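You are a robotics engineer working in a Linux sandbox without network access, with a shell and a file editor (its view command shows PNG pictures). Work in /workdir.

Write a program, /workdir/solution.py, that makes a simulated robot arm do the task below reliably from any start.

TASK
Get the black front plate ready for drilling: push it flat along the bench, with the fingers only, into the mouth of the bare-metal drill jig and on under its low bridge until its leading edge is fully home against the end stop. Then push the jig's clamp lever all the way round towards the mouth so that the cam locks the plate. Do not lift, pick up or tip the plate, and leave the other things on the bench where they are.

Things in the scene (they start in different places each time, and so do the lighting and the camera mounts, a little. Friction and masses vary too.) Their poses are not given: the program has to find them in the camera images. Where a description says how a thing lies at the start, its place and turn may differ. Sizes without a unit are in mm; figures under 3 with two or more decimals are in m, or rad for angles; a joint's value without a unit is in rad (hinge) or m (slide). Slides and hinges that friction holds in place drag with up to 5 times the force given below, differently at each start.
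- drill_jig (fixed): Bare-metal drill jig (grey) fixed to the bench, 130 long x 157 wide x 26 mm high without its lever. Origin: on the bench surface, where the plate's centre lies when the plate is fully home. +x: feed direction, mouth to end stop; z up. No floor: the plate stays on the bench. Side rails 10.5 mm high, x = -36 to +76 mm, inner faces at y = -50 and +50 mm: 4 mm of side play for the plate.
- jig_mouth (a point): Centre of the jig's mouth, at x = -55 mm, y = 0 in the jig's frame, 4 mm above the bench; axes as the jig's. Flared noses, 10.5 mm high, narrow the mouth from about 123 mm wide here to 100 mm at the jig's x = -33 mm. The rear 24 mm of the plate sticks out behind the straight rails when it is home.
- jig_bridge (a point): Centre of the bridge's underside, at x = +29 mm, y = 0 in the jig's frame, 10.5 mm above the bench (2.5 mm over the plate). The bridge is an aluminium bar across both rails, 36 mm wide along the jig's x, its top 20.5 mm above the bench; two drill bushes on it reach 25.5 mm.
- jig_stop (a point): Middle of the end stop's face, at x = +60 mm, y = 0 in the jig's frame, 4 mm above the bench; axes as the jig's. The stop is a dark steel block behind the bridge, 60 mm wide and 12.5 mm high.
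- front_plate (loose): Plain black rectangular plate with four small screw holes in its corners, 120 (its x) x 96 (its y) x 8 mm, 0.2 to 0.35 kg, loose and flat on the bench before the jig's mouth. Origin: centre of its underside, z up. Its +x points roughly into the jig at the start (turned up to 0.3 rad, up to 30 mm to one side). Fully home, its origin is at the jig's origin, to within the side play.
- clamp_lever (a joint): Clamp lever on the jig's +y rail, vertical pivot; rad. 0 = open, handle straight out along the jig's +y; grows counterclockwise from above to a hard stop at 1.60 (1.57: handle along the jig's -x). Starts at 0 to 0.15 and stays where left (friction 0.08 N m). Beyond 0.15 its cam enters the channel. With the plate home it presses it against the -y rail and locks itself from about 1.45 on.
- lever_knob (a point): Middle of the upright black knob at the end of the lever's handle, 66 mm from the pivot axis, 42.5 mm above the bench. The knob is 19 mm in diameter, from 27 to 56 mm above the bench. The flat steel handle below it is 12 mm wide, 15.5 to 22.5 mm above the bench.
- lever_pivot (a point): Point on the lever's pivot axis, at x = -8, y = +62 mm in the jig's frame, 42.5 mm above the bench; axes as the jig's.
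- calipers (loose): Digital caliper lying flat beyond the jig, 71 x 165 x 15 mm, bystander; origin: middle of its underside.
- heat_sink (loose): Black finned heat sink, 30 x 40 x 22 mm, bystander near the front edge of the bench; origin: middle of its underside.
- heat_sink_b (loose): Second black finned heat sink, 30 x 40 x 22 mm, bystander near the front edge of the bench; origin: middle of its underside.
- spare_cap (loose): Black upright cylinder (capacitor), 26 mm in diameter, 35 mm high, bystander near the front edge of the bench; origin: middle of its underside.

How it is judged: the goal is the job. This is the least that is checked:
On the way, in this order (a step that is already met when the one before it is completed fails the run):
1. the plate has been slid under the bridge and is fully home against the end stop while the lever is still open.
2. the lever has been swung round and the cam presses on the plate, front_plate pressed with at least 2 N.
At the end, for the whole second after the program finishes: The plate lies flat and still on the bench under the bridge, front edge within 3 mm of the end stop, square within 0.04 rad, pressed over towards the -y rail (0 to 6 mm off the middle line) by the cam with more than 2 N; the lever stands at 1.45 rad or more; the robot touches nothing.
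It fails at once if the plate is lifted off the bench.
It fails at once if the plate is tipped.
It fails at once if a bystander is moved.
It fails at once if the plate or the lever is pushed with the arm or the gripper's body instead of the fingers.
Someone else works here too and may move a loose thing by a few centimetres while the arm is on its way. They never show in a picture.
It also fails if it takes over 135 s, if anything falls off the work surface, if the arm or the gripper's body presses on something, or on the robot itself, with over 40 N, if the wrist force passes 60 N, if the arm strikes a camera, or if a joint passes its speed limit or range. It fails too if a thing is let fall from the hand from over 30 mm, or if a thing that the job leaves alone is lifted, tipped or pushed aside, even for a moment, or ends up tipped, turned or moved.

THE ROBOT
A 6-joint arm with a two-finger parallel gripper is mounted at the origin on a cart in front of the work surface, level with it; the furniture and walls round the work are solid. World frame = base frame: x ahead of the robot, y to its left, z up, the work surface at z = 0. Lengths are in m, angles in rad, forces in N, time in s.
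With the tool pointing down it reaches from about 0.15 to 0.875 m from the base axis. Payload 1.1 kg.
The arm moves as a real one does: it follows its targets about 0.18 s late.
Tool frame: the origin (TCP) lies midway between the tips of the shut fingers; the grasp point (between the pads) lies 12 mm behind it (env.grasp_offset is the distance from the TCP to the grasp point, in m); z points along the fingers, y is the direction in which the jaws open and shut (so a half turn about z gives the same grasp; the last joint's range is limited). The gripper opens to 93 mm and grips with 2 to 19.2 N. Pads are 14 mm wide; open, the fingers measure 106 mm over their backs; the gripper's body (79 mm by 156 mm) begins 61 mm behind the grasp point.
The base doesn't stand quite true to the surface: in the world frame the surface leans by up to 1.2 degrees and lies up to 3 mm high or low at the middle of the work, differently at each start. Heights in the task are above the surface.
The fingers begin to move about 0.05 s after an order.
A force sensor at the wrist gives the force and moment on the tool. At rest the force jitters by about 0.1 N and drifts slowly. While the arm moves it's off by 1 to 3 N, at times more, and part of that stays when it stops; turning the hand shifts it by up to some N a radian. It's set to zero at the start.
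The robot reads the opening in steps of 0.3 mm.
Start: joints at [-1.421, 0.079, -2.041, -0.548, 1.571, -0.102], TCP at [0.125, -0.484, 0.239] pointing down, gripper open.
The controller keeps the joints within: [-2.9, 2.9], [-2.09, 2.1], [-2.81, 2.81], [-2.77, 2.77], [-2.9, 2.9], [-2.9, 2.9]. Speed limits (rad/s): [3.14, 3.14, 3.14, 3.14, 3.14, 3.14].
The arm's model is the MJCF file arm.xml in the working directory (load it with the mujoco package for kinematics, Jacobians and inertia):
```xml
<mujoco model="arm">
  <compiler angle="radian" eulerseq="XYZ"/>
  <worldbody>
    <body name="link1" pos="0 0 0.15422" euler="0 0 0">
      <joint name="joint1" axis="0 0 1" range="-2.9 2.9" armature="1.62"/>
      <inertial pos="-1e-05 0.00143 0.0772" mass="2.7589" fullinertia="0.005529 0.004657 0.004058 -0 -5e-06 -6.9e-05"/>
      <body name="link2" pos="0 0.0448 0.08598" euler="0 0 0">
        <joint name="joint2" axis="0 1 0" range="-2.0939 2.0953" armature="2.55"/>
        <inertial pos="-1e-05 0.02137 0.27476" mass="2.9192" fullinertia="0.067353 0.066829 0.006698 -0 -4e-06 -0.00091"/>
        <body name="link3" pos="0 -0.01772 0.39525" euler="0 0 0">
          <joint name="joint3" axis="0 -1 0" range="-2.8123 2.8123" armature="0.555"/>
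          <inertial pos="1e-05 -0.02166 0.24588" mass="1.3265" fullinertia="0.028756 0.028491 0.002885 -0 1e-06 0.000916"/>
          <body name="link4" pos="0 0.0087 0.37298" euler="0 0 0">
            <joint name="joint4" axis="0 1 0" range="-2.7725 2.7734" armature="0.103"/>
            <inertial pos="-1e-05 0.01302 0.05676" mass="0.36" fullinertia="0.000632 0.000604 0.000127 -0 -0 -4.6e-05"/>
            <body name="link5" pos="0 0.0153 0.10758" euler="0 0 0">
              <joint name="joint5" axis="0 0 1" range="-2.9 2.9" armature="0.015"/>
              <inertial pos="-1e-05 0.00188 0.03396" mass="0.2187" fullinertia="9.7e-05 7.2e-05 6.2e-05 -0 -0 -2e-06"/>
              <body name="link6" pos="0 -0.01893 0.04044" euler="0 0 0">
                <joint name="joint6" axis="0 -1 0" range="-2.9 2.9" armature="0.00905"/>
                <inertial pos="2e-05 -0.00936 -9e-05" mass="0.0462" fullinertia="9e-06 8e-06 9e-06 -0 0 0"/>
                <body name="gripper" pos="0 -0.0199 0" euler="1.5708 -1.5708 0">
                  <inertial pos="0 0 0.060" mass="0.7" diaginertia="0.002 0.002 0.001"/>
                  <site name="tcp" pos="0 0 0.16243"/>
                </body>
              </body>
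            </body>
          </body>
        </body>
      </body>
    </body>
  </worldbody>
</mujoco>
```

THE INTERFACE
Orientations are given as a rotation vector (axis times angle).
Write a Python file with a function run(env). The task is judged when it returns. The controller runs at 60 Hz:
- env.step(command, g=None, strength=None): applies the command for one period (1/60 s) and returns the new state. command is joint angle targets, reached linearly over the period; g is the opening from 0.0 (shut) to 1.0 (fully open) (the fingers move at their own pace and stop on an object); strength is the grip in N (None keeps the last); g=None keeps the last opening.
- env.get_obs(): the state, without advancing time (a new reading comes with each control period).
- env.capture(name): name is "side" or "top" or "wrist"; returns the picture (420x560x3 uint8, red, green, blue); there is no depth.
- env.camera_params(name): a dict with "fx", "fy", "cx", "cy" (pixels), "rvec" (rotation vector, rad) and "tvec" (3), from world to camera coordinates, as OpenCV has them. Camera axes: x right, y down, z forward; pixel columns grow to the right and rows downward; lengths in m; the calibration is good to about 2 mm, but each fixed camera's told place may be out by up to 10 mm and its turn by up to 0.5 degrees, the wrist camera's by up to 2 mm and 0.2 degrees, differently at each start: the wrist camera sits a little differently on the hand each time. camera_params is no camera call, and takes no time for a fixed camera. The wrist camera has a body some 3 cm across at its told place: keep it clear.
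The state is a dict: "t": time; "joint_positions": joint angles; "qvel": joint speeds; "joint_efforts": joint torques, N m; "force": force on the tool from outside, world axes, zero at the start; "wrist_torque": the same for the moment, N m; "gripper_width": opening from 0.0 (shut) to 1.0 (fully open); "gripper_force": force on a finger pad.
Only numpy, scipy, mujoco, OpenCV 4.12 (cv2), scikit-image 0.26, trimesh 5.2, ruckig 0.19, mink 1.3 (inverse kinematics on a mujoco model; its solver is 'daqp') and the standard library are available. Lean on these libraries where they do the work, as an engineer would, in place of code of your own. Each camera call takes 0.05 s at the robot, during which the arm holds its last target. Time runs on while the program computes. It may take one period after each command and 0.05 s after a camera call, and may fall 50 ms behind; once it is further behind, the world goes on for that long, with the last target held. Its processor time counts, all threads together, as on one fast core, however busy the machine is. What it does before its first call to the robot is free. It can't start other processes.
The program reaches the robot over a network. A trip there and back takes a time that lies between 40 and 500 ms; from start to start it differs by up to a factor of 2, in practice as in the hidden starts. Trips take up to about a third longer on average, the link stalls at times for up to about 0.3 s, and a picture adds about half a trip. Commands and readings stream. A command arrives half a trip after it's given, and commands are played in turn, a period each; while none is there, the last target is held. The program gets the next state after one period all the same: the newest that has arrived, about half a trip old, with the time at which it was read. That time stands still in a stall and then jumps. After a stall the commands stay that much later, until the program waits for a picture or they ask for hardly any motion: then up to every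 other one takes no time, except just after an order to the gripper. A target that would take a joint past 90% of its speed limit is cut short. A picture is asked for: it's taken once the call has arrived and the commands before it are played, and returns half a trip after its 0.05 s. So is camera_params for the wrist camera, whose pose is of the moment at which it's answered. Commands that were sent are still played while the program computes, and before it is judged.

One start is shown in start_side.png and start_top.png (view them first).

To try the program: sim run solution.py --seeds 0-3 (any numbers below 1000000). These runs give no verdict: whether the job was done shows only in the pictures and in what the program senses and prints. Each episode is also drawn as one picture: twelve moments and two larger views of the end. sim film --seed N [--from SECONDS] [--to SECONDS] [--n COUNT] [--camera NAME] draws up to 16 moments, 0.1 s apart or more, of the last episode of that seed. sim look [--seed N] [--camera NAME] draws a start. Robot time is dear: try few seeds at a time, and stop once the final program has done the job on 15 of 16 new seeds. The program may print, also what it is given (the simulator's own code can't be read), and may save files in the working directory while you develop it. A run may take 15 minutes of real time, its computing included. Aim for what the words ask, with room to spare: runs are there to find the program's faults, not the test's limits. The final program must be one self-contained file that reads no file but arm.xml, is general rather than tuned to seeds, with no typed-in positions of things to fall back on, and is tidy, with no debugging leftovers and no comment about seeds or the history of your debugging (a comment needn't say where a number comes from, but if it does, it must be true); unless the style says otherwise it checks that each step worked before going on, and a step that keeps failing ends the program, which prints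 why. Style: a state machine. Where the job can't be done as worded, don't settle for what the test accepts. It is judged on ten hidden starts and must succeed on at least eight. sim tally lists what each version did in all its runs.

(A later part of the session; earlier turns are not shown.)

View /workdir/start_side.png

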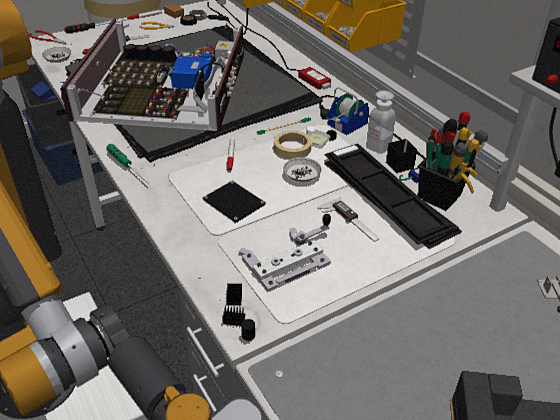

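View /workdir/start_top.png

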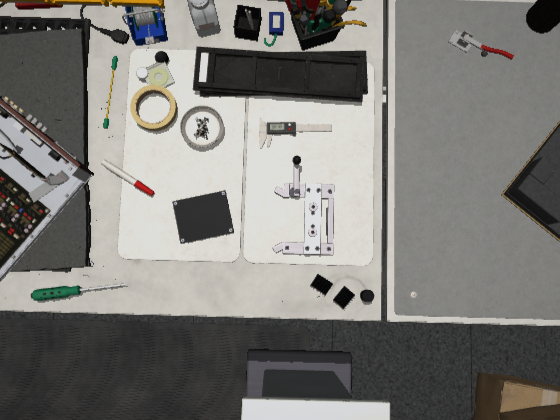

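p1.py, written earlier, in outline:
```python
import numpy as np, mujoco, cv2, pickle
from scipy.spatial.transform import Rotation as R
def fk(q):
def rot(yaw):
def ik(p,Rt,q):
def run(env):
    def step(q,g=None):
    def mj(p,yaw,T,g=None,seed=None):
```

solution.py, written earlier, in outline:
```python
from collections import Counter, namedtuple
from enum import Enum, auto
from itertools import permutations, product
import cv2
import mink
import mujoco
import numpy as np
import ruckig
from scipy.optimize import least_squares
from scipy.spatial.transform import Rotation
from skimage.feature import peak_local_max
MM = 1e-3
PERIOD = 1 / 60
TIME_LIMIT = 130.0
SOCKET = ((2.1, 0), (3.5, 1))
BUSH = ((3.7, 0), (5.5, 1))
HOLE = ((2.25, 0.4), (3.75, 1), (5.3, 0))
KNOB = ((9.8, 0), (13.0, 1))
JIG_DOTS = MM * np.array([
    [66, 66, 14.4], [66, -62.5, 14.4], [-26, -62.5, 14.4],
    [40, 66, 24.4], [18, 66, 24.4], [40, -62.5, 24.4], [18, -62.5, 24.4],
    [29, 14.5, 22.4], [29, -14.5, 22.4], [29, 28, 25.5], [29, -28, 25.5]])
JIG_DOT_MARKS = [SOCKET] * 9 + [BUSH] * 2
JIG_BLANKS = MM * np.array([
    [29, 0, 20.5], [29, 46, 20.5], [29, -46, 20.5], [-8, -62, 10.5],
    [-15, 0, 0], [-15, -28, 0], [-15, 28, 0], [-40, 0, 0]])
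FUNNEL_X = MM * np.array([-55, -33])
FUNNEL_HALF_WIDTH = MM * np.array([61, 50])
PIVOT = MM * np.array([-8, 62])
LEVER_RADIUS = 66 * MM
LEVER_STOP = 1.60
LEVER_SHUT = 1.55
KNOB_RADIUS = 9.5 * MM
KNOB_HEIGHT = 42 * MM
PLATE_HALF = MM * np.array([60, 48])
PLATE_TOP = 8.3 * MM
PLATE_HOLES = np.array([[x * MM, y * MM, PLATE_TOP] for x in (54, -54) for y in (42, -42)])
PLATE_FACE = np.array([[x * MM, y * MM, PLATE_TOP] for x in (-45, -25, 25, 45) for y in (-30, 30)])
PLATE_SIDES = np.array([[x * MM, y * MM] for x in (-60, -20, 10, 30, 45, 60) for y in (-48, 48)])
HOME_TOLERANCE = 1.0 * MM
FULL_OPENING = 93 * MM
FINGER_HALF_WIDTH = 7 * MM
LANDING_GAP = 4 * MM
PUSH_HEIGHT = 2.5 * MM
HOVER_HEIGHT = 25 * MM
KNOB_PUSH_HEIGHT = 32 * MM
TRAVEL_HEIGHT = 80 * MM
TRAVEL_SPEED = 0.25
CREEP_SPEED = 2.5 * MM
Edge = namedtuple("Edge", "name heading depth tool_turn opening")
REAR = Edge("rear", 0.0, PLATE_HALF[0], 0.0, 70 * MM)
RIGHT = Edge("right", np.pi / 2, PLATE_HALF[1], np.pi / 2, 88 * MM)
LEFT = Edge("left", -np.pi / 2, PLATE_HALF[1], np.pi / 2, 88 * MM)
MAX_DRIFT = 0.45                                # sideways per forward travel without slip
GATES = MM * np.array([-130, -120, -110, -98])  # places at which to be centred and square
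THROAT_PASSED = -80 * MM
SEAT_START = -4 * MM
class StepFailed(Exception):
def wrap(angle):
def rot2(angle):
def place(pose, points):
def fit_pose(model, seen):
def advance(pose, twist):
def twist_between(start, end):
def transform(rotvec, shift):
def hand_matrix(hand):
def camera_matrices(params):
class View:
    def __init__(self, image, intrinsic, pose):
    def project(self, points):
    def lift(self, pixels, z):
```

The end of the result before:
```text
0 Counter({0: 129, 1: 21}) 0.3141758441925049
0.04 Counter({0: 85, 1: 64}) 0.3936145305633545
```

```bash
cd /workdir; cat solution.py tail.py > dev.py; sim run dev.py --seeds 2; ls dat
```

```text
seed 2: ran (70.32 s, 0.07 s of it while the program computed)
  peaks (forces smoothed over 0.04 s; joint_speed as a share of its limit): {'wrist_N': 24.36, 'joint_speed': 0.43}
  printed:
      9.5 s  jig found; plate at x -188.0 mm, y 11.1 mm, turned -0.266 rad
     18.2 s  bench felt -0.0 mm above where it was seen
     19.5 s  plate at x -187.6 mm, y 11.2 mm, turned -0.268 rad
     23.6 s  plate at x -159.1 mm, y 3.6 mm, turned -0.137 rad
     27.0 s  plate at x -129.9 mm, y -0.1 mm, turned -0.002 rad
     29.6 s  plate at x -109.9 mm, y -0.1 mm, turned -0.001 rad
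     31.8 s  plate at x -98.0 mm, y -0.2 mm, turned -0.003 rad
     36.3 s  plate at x -80.0 mm, y -0.1 mm, turned -0.002 rad
     42.2 s  plate at x -4.1 mm, y -0.1 mm, turned -0.002 rad
     48.6 s  plate at x -0.2 mm, y -0.7 mm, turned -0.001 rad; lever at 0.045 rad
     68.9 s  plate at x -0.3 mm, y -3.4 mm, turned -0.000 rad; lever at 1.619 rad
     68.9 s  done: the plate is home and clamped
seed 2 drawn, picture: /workdir/pics/film_4_2.png
1 run
p1.pkl
p2.pkl
r_306ae0d4.pkl
```

View /workdir/pics/film_4_2.png

```bash
cd /workdir; cat > an.py <<'E'
import sys,glob,pickle,numpy as np,cv2
from p1 import fk
import solution as S
np.set_printoptions(precision=2,suppress=True,linewidth=150)
f=sorted(glob.glob('dat/r_*'))[int(sys.argv[1])]; L,pics,F,M,K=pickle.load(open(f,'rb'))
t0,t1,dt=map(float,sys.argv[2:5]); nxt=t0
def h(q):
    P,R=fk(q); R=F[:3,:3].T@R; return np.r_[F[:3,:3].T@(P-F[:3,3])*1000,np.arctan2(R[1,0],R[0,0])]
for r in L:
    if r[0]>=nxt and r[0]<t1: nxt=r[0]+dt; print(f'{r[0]:.2f}',h(r[1:7]),h(r[7:13]),F[:3,:3].T@r[13:16],round(r[16],2))
ims=[p[1][...,::-1] for p in pics[1:]][-12:]
while len(ims)%3: ims.append(ims[0]*0)
cv2.imwrite('m.png',np.vstack([np.hstack(ims[i:i+3]) for i in range(0,len(ims),3)]))
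E
python an.py -1 12 69 0.5
```

View /workdir/m.png

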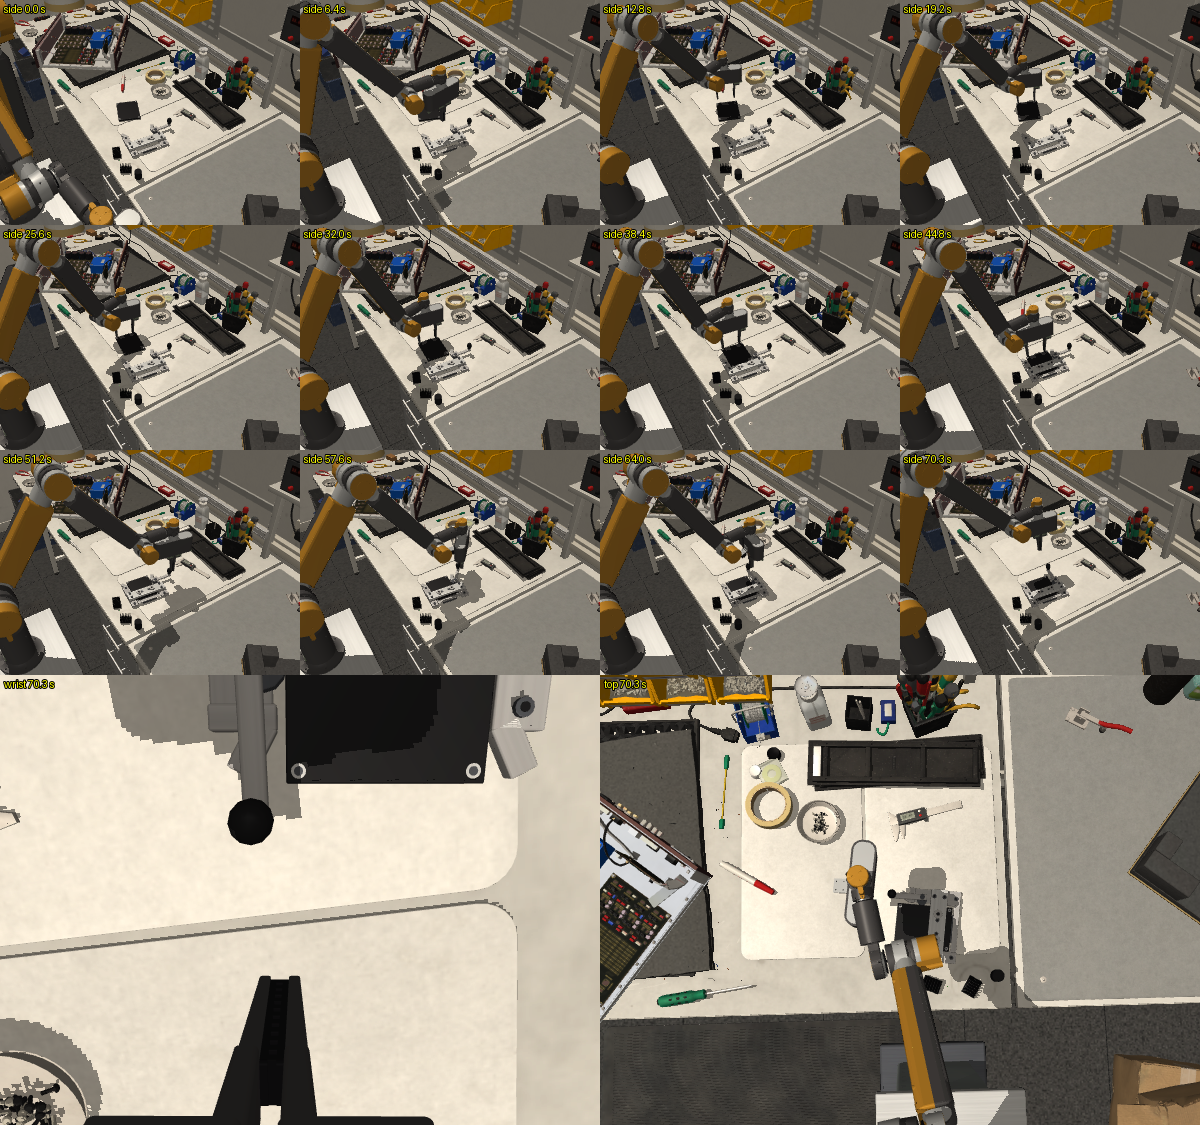

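```text
12.00 [-255.92   29.77   24.85   -0.27] [-256.52   29.71   25.08   -0.27] [0.36 0.2  0.25] 0.01
12.51 [-255.92   29.77   21.97   -0.27] [-256.53   29.73   25.06   -0.27] [0.55 0.14 0.34] 0.74
13.01 [-255.92   29.77   19.07   -0.27] [-256.18   29.53   21.93   -0.27] [ 0.19 -0.    0.02] 0.75
13.52 [-255.92   29.77   15.97   -0.27] [-255.79   29.54   18.84   -0.27] [ 0.36 -0.17  0.17] 0.75
14.03 [-255.92   29.77   12.97   -0.27] [-255.75   29.56   15.83   -0.27] [ 0.26 -0.07 -0.12] 0.75
14.53 [-255.92   29.77    9.67   -0.27] [-255.85   29.8    12.96   -0.27] [ 0.23 -0.16 -0.2 ] 0.75
15.04 [-255.92   29.77    6.67   -0.27] [-255.82   29.84    9.92   -0.27] [ 0.25 -0.22  0.24] 0.75
15.54 [-255.92   29.77    3.69   -0.27] [-255.79   29.86    6.93   -0.27] [ 0.11 -0.28  0.26] 0.75
16.06 [-255.92   29.77    3.54   -0.27] [-255.74   29.87    3.89   -0.27] [ 0.03 -0.2   0.48] 0.75
16.57 [-255.92   29.77    2.41   -0.27] [-255.87   29.81    3.49   -0.27] [0.28 0.07 0.38] 0.75
17.07 [-255.92   29.77    1.16   -0.27] [-255.95   29.79    2.35   -0.27] [ 0.1  -0.08 -0.15] 0.75
17.57 [-255.92   29.77   -0.13   -0.27] [-255.96   29.83    1.13   -0.27] [ 0.21  0.02 -0.13] 0.75
18.07 [-255.92   29.77   -1.26   -0.27] [-255.94   29.83   -0.01   -0.27] [ 1.19 -1.4   2.48] 0.75
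18.58 [-255.92   29.77    2.5    -0.27] [-256.01   29.94   -0.15   -0.27] [ 3.88 -5.98  9.19] 0.75
19.51 [-255.92   29.77    2.5    -0.27] [-256.12   30.08    2.7    -0.27] [ 0.03 -0.03 -0.07] 0.75
20.01 [-252.29   28.77    2.5    -0.27] [-255.79   29.51    2.38   -0.27] [ 0.32 -0.06 -0.22] 0.75
20.51 [-252.12   28.65    2.5    -0.27] [-252.5    28.68    2.5    -0.27] [ 0.2  -0.12 -0.16] 0.75
21.01 [-243.08   22.58    2.5    -0.22] [-251.5    28.      2.53   -0.26] [-1.59  0.76 -0.36] 0.75
21.51 [-234.25   17.21    2.5    -0.18] [-243.87   23.      2.53   -0.22] [-1.34  0.57 -0.5 ] 0.75
22.02 [-226.72   13.04    2.5    -0.14] [-235.53   17.93    2.53   -0.18] [-0.73  0.85 -0.33] 0.75
22.52 [-225.61   12.45    2.5    -0.13] [-227.37   13.4     2.52   -0.14] [-1.3   0.35 -0.61] 0.75
23.02 [-225.61   12.45    2.5    -0.13] [-225.67   12.48    2.52   -0.13] [-1.56  0.23 -0.08] 0.75
23.67 [-225.61   12.45    2.5    -0.13] [-225.63   12.47    2.52   -0.13] [-1.46  0.07  0.03] 0.75
24.18 [-218.59    8.92    2.5    -0.1 ] [-225.61   12.46    2.52   -0.13] [-1.71  0.47  0.23] 0.75
24.68 [-209.55    4.74    2.5    -0.06] [-218.71    9.02    2.52   -0.1 ] [-1.48  0.38 -0.39] 0.75
25.19 [-200.64    1.08    2.5    -0.02] [-209.56    4.77    2.52   -0.06] [-1.83  0.49 -0.42] 0.75
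25.70 [-197.     -0.29    2.5    -0.  ] [-201.4     1.4     2.52   -0.02] [-1.68 -0.15  0.49] 0.75
26.20 [-197.     -0.29    2.5    -0.  ] [-197.09   -0.25    2.52   -0.  ] [-1.64  0.32  0.32] 0.75
27.00 [-197.     -0.29    2.5    -0.  ] [-197.03   -0.28    2.52    0.  ] [-1.67  0.23  0.14] 0.75
27.50 [-189.19   -0.3     2.5    -0.  ] [-196.91   -0.3     2.52    0.  ] [-1.82  0.26  0.33] 0.75
28.00 [-178.6    -0.31    2.5    -0.  ] [-189.01   -0.28    2.52   -0.  ] [-2.3   0.26  0.33] 0.75
28.51 [-177.     -0.31    2.5    -0.  ] [-179.33   -0.28    2.53   -0.  ] [-2.03  0.21  0.49] 0.75
29.02 [-177.     -0.31    2.5    -0.  ] [-177.09   -0.29    2.54    0.  ] [-2.2   0.06  0.89] 0.75
29.57 [-177.     -0.31    2.5    -0.  ] [-177.04   -0.29    2.53    0.  ] [-2.31  0.15  0.99] 0.75
30.07 [-169.88   -0.32    2.5    -0.  ] [-177.03   -0.29    2.53    0.  ] [-2.73  0.53  0.95] 0.75
30.59 [-165.     -0.32    2.5    -0.  ] [-170.02   -0.31    2.54   -0.  ] [-2.66 -0.06  1.19] 0.75
31.09 [-165.     -0.32    2.5    -0.  ] [-165.15   -0.29    2.54   -0.  ] [-2.49  0.    1.36] 0.75
31.81 [-165.     -0.32    2.5    -0.  ] [-165.07   -0.3     2.54   -0.  ] [-2.75  0.12  1.66] 0.75
32.31 [-162.71   -0.32    2.5    -0.  ] [-165.01   -0.31    2.52   -0.  ] [-3.01  0.1   1.95] 0.75
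32.82 [-159.49   -0.32    2.5    -0.  ] [-162.76   -0.29    2.53   -0.  ] [-2.9  -0.14  1.81] 0.75
33.37 [-156.3    -0.32    2.5    -0.  ] [-159.52   -0.3     2.53   -0.  ] [-3.15 -0.13  1.91] 0.75
33.88 [-153.11   -0.32    2.5    -0.  ] [-156.48   -0.3     2.53   -0.  ] [-3.25 -0.33  2.27] 0.75
34.38 [-150.32   -0.32    2.5    -0.  ] [-153.48   -0.29    2.53   -0.  ] [-3.36 -0.13  2.54] 0.75
34.88 [-147.15   -0.32    2.5    -0.  ] [-150.49   -0.29    2.53   -0.  ] [-3.31 -0.22  2.68] 0.75
35.38 [-147.     -0.32    2.5    -0.  ] [-147.54   -0.29    2.53   -0.  ] [-3.73 -0.06  2.58] 0.75
36.30 [-147.     -0.32    2.5    -0.  ] [-147.05   -0.29    2.53    0.  ] [-3.55  0.26  2.46] 0.75
36.81 [-139.9    -0.33    2.5    -0.  ] [-147.04   -0.3     2.53    0.  ] [-3.98  0.49  2.73] 0.75
37.31 [-130.59   -0.33    2.5    -0.  ] [-140.34   -0.32    2.53   -0.  ] [-4.24  0.11  3.2 ] 0.75
37.83 [-121.59   -0.34    2.5    -0.  ] [-131.09   -0.3     2.54   -0.  ] [-4.18  0.36  3.41] 0.75
38.33 [-111.69   -0.34    2.5    -0.  ] [-123.73   -0.31    2.54   -0.  ] [-4.42 -0.23  3.91] 0.75
38.84 [-103.29   -0.34    2.5    -0.  ] [-114.59   -0.3     2.55   -0.  ] [-4.62 -0.27  3.63] 0.75
39.35 [-93.4   -0.34   2.5   -0.  ] [-105.46   -0.3     2.55   -0.  ] [-4.48  0.21  4.32] 0.75
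39.86 [-84.7   -0.34   2.5   -0.  ] [-96.33  -0.3    2.56  -0.  ] [-5.26 -0.4   4.1 ] 0.75
40.37 [-75.7   -0.33   2.5   -0.  ] [-87.22  -0.3    2.57  -0.  ] [-5.03  0.15  4.24] 0.75
40.88 [-71.    -0.33   2.5   -0.  ] [-78.11  -0.31   2.58  -0.  ] [-5.09  0.09  4.68] 0.75
41.38 [-71.    -0.33   2.5   -0.  ] [-71.31  -0.3    2.59  -0.  ] [-5.08 -0.28  4.55] 0.75
42.24 [-71.    -0.33   2.5   -0.  ] [-71.11  -0.31   2.59   0.  ] [-5.15 -0.04  4.56] 0.75
42.74 [-69.87  -0.33   2.5   -0.  ] [-71.11  -0.3    2.59   0.  ] [-5.35 -0.13  4.64] 0.75
43.24 [-68.46  -0.34   2.5   -0.  ] [-69.98  -0.29   2.6   -0.  ] [-4.95  0.03  4.45] 0.75
43.74 [-67.36  -0.34   2.5   -0.  ] [-68.67  -0.31   2.6   -0.  ] [-5.19  0.06  4.77] 0.75
44.24 [-66.06  -0.34   2.5   -0.  ] [-67.66  -0.33   2.6   -0.  ] [-5.27  0.08  4.67] 0.75
44.74 [-64.79  -0.34   2.5   -0.  ] [-66.66  -0.35   2.62  -0.  ] [-6.85  0.21  4.03] 0.75
45.25 [-64.    -0.35   2.5   -0.  ] [-66.57  -0.46   2.67  -0.  ] [-9.4   0.51  2.97] 0.75
45.75 [-64.58  -0.4    2.54  -0.  ] [-66.52  -0.57   2.68   0.  ] [-10.54   0.79   2.45] 0.75
46.26 [-70.52  -0.57   3.3    0.  ] [-66.55  -0.61   2.68   0.  ] [-8.34  1.24  2.67] 0.75
46.76 [-70.52  -0.57  72.72   0.  ] [-68.41  -2.35   3.94  -0.  ] [ 0.15 -0.67 -0.62] 0.75
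47.26 [-75.24  20.81  86.53   0.  ] [-70.6   -0.43  73.38   0.  ] [ 0.41 -0.29  0.13] 0.75
47.76 [-85.  65. 100.  -0.] [-77.53  29.63  89.91   0.  ] [ 0.82 -1.36  0.08] 0.01
48.58 [-85.  65. 100.  -0.] [-84.99  64.92 100.02   0.  ] [ 0.24  0.07 -0.  ] 0.01
49.12 [-26.79 102.48  87.94  -0.03] [-84.57  65.3   99.93   0.  ] [-0.42 -0.13 -0.13] 0.01
49.62 [ 11.52 127.17  77.52  -0.05] [-33.13  99.15  89.49  -0.03] [-0.17  0.29  0.12] 0.01
50.12 [ 11.52 127.17  65.    -0.05] [ 10.64 126.7   78.88  -0.05] [ 0.21 -0.13  0.07] 0.01
50.62 [ 11.52 127.17  64.98  -0.05] [ 11.38 127.48  65.48  -0.05] [ 0.16 -0.25  0.11] 0.01
51.12 [ 11.52 127.17  58.43  -0.05] [ 11.51 127.25  64.83  -0.05] [-0.06  0.07 -0.02] 0.01
51.62 [ 11.52 127.17  50.43  -0.05] [ 11.62 127.17  58.02  -0.05] [ 0.33 -0.29  0.11] 0.01
52.12 [ 11.52 127.17  42.68  -0.05] [ 11.73 127.21  50.56  -0.05] [0.05 0.61 0.21] 0.01
52.63 [ 11.52 127.17  34.93  -0.05] [ 11.85 127.23  42.94  -0.05] [ 0.1  -0.37  0.18] 0.01
53.13 [ 11.52 127.17  32.    -0.05] [ 11.54 127.12  35.39  -0.05] [-0.07  0.09  0.45] 0.01
53.64 [  8.79 127.93  32.    -0.  ] [ 11.52 127.04  31.98  -0.05] [-0.01 -0.16 -0.14] 0.01
54.14 [ -0.55 129.62  32.     0.14] [  8.5  127.76  31.84   0.  ] [ 0.17 -0.3   0.33] 0.01
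54.65 [-10.37 129.99  32.     0.28] [ -0.39 129.62  31.92   0.14] [ 1.53 -0.57  0.55] 0.01
55.15 [-20.14 128.94  32.     0.42] [-10.78 129.96  31.95   0.29] [ 3.   -0.83 -0.07] 0.01
55.67 [-30.28 126.28  32.     0.58] [-20.16 128.93  31.97   0.43] [ 2.05  0.9  -1.68] 0.01
56.17 [-39.02 122.55  32.     0.72] [-29.55 126.88  31.84   0.57] [ 2.64 -0.3   0.62] 0.01
56.67 [-47.68 117.26  32.     0.87] [-37.82 123.42  31.86   0.69] [ 1.43  2.45 -1.38] 0.01
57.17 [-55.47 110.74  32.     1.02] [-46.32 118.36  31.98   0.84] [ 0.9   3.52 -2.29] 0.01
57.67 [-61.79 103.65  32.     1.16] [-53.96 112.29  32.02   0.98] [-0.1   3.77 -1.82] 0.01
58.18 [-67.23  95.47  32.     1.3 ] [-60.8  105.07  32.02   1.13] [-1.02  4.05 -2.73] 0.01
58.69 [-70.24  89.48  32.     1.4 ] [-66.54  96.98  32.04   1.28] [-1.76  5.09 -3.39] 0.01
59.20 [-70.24  89.48  32.     1.4 ] [-70.32  89.75  32.01   1.39] [-2.21  4.46 -3.65] 0.01
59.70 [-70.73  88.34  32.     1.42] [-70.44  89.52  32.02   1.4 ] [-2.37  5.03 -3.55] 0.01
60.22 [-71.47  86.48  32.     1.45] [-70.97  88.24  31.99   1.42] [-2.06  3.69 -2.02] 0.01
60.72 [-72.21  84.47  32.     1.48] [-71.74  86.28  31.98   1.45] [-2.93  4.06 -3.33] 0.01
61.22 [-72.81  82.7   32.     1.51] [-72.4   84.56  32.03   1.48] [-2.87  5.39 -3.74] 0.01
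61.72 [-73.39  80.78  32.     1.54] [-73.04  82.53  32.03   1.51] [-2.95  4.32 -3.28] 0.01
62.23 [-74.    78.52  32.     1.57] [-73.59  80.61  32.01   1.54] [-3.07  3.61 -2.69] 0.01
62.73 [-74.38  76.89  32.     1.6 ] [-74.05  78.96  32.03   1.56] [-3.3   4.5  -3.66] 0.01
63.23 [-74.79  74.93  32.     1.62] [-74.5   77.    32.02   1.59] [-3.32  3.64 -2.85] 0.01
63.73 [-75.17  72.82  32.     1.66] [-74.87  75.36  32.11   1.62] [-3.65  6.67 -5.34] 0.01
64.24 [-75.21  72.55  32.     1.66] [-75.01  75.13  32.35   1.65] [ -5.71  16.47 -13.74] 0.01
64.74 [-75.21  72.55  32.     1.66] [-75.04  75.1   32.39   1.66] [ -5.97  18.56 -15.15] 0.01
65.25 [-75.51  75.99  32.     1.66] [-75.04  75.09  32.38   1.66] [ -6.    18.34 -15.17] 0.01
65.75 [-76.1   82.51  40.08   1.66] [-75.11  75.47  32.15   1.66] [-2.34  2.54 -2.81] 0.01
66.26 [-76.12  82.5   80.01   1.66] [-75.79  81.02  37.91   1.66] [ 0.05 -0.33 -1.36] 0.01
66.76 [-88.29  73.15  84.99   1.25] [-76.15  82.52  79.42   1.65] [-0.54 -0.12 -0.36] 0.01
67.29 [-107.93   58.08   93.02    0.58] [-88.47  73.55  85.83   1.2 ] [-0.11  0.74 -0.1 ] 0.01
67.80 [-124.3    45.54   99.71    0.02] [-105.71   60.42   92.88    0.62] [ 0.6   0.3  -0.72] 0.01
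68.31 [-125.   45.  100.    0.] [-122.4    47.78   99.75    0.07] [0.35 0.45 0.03] 0.01
```

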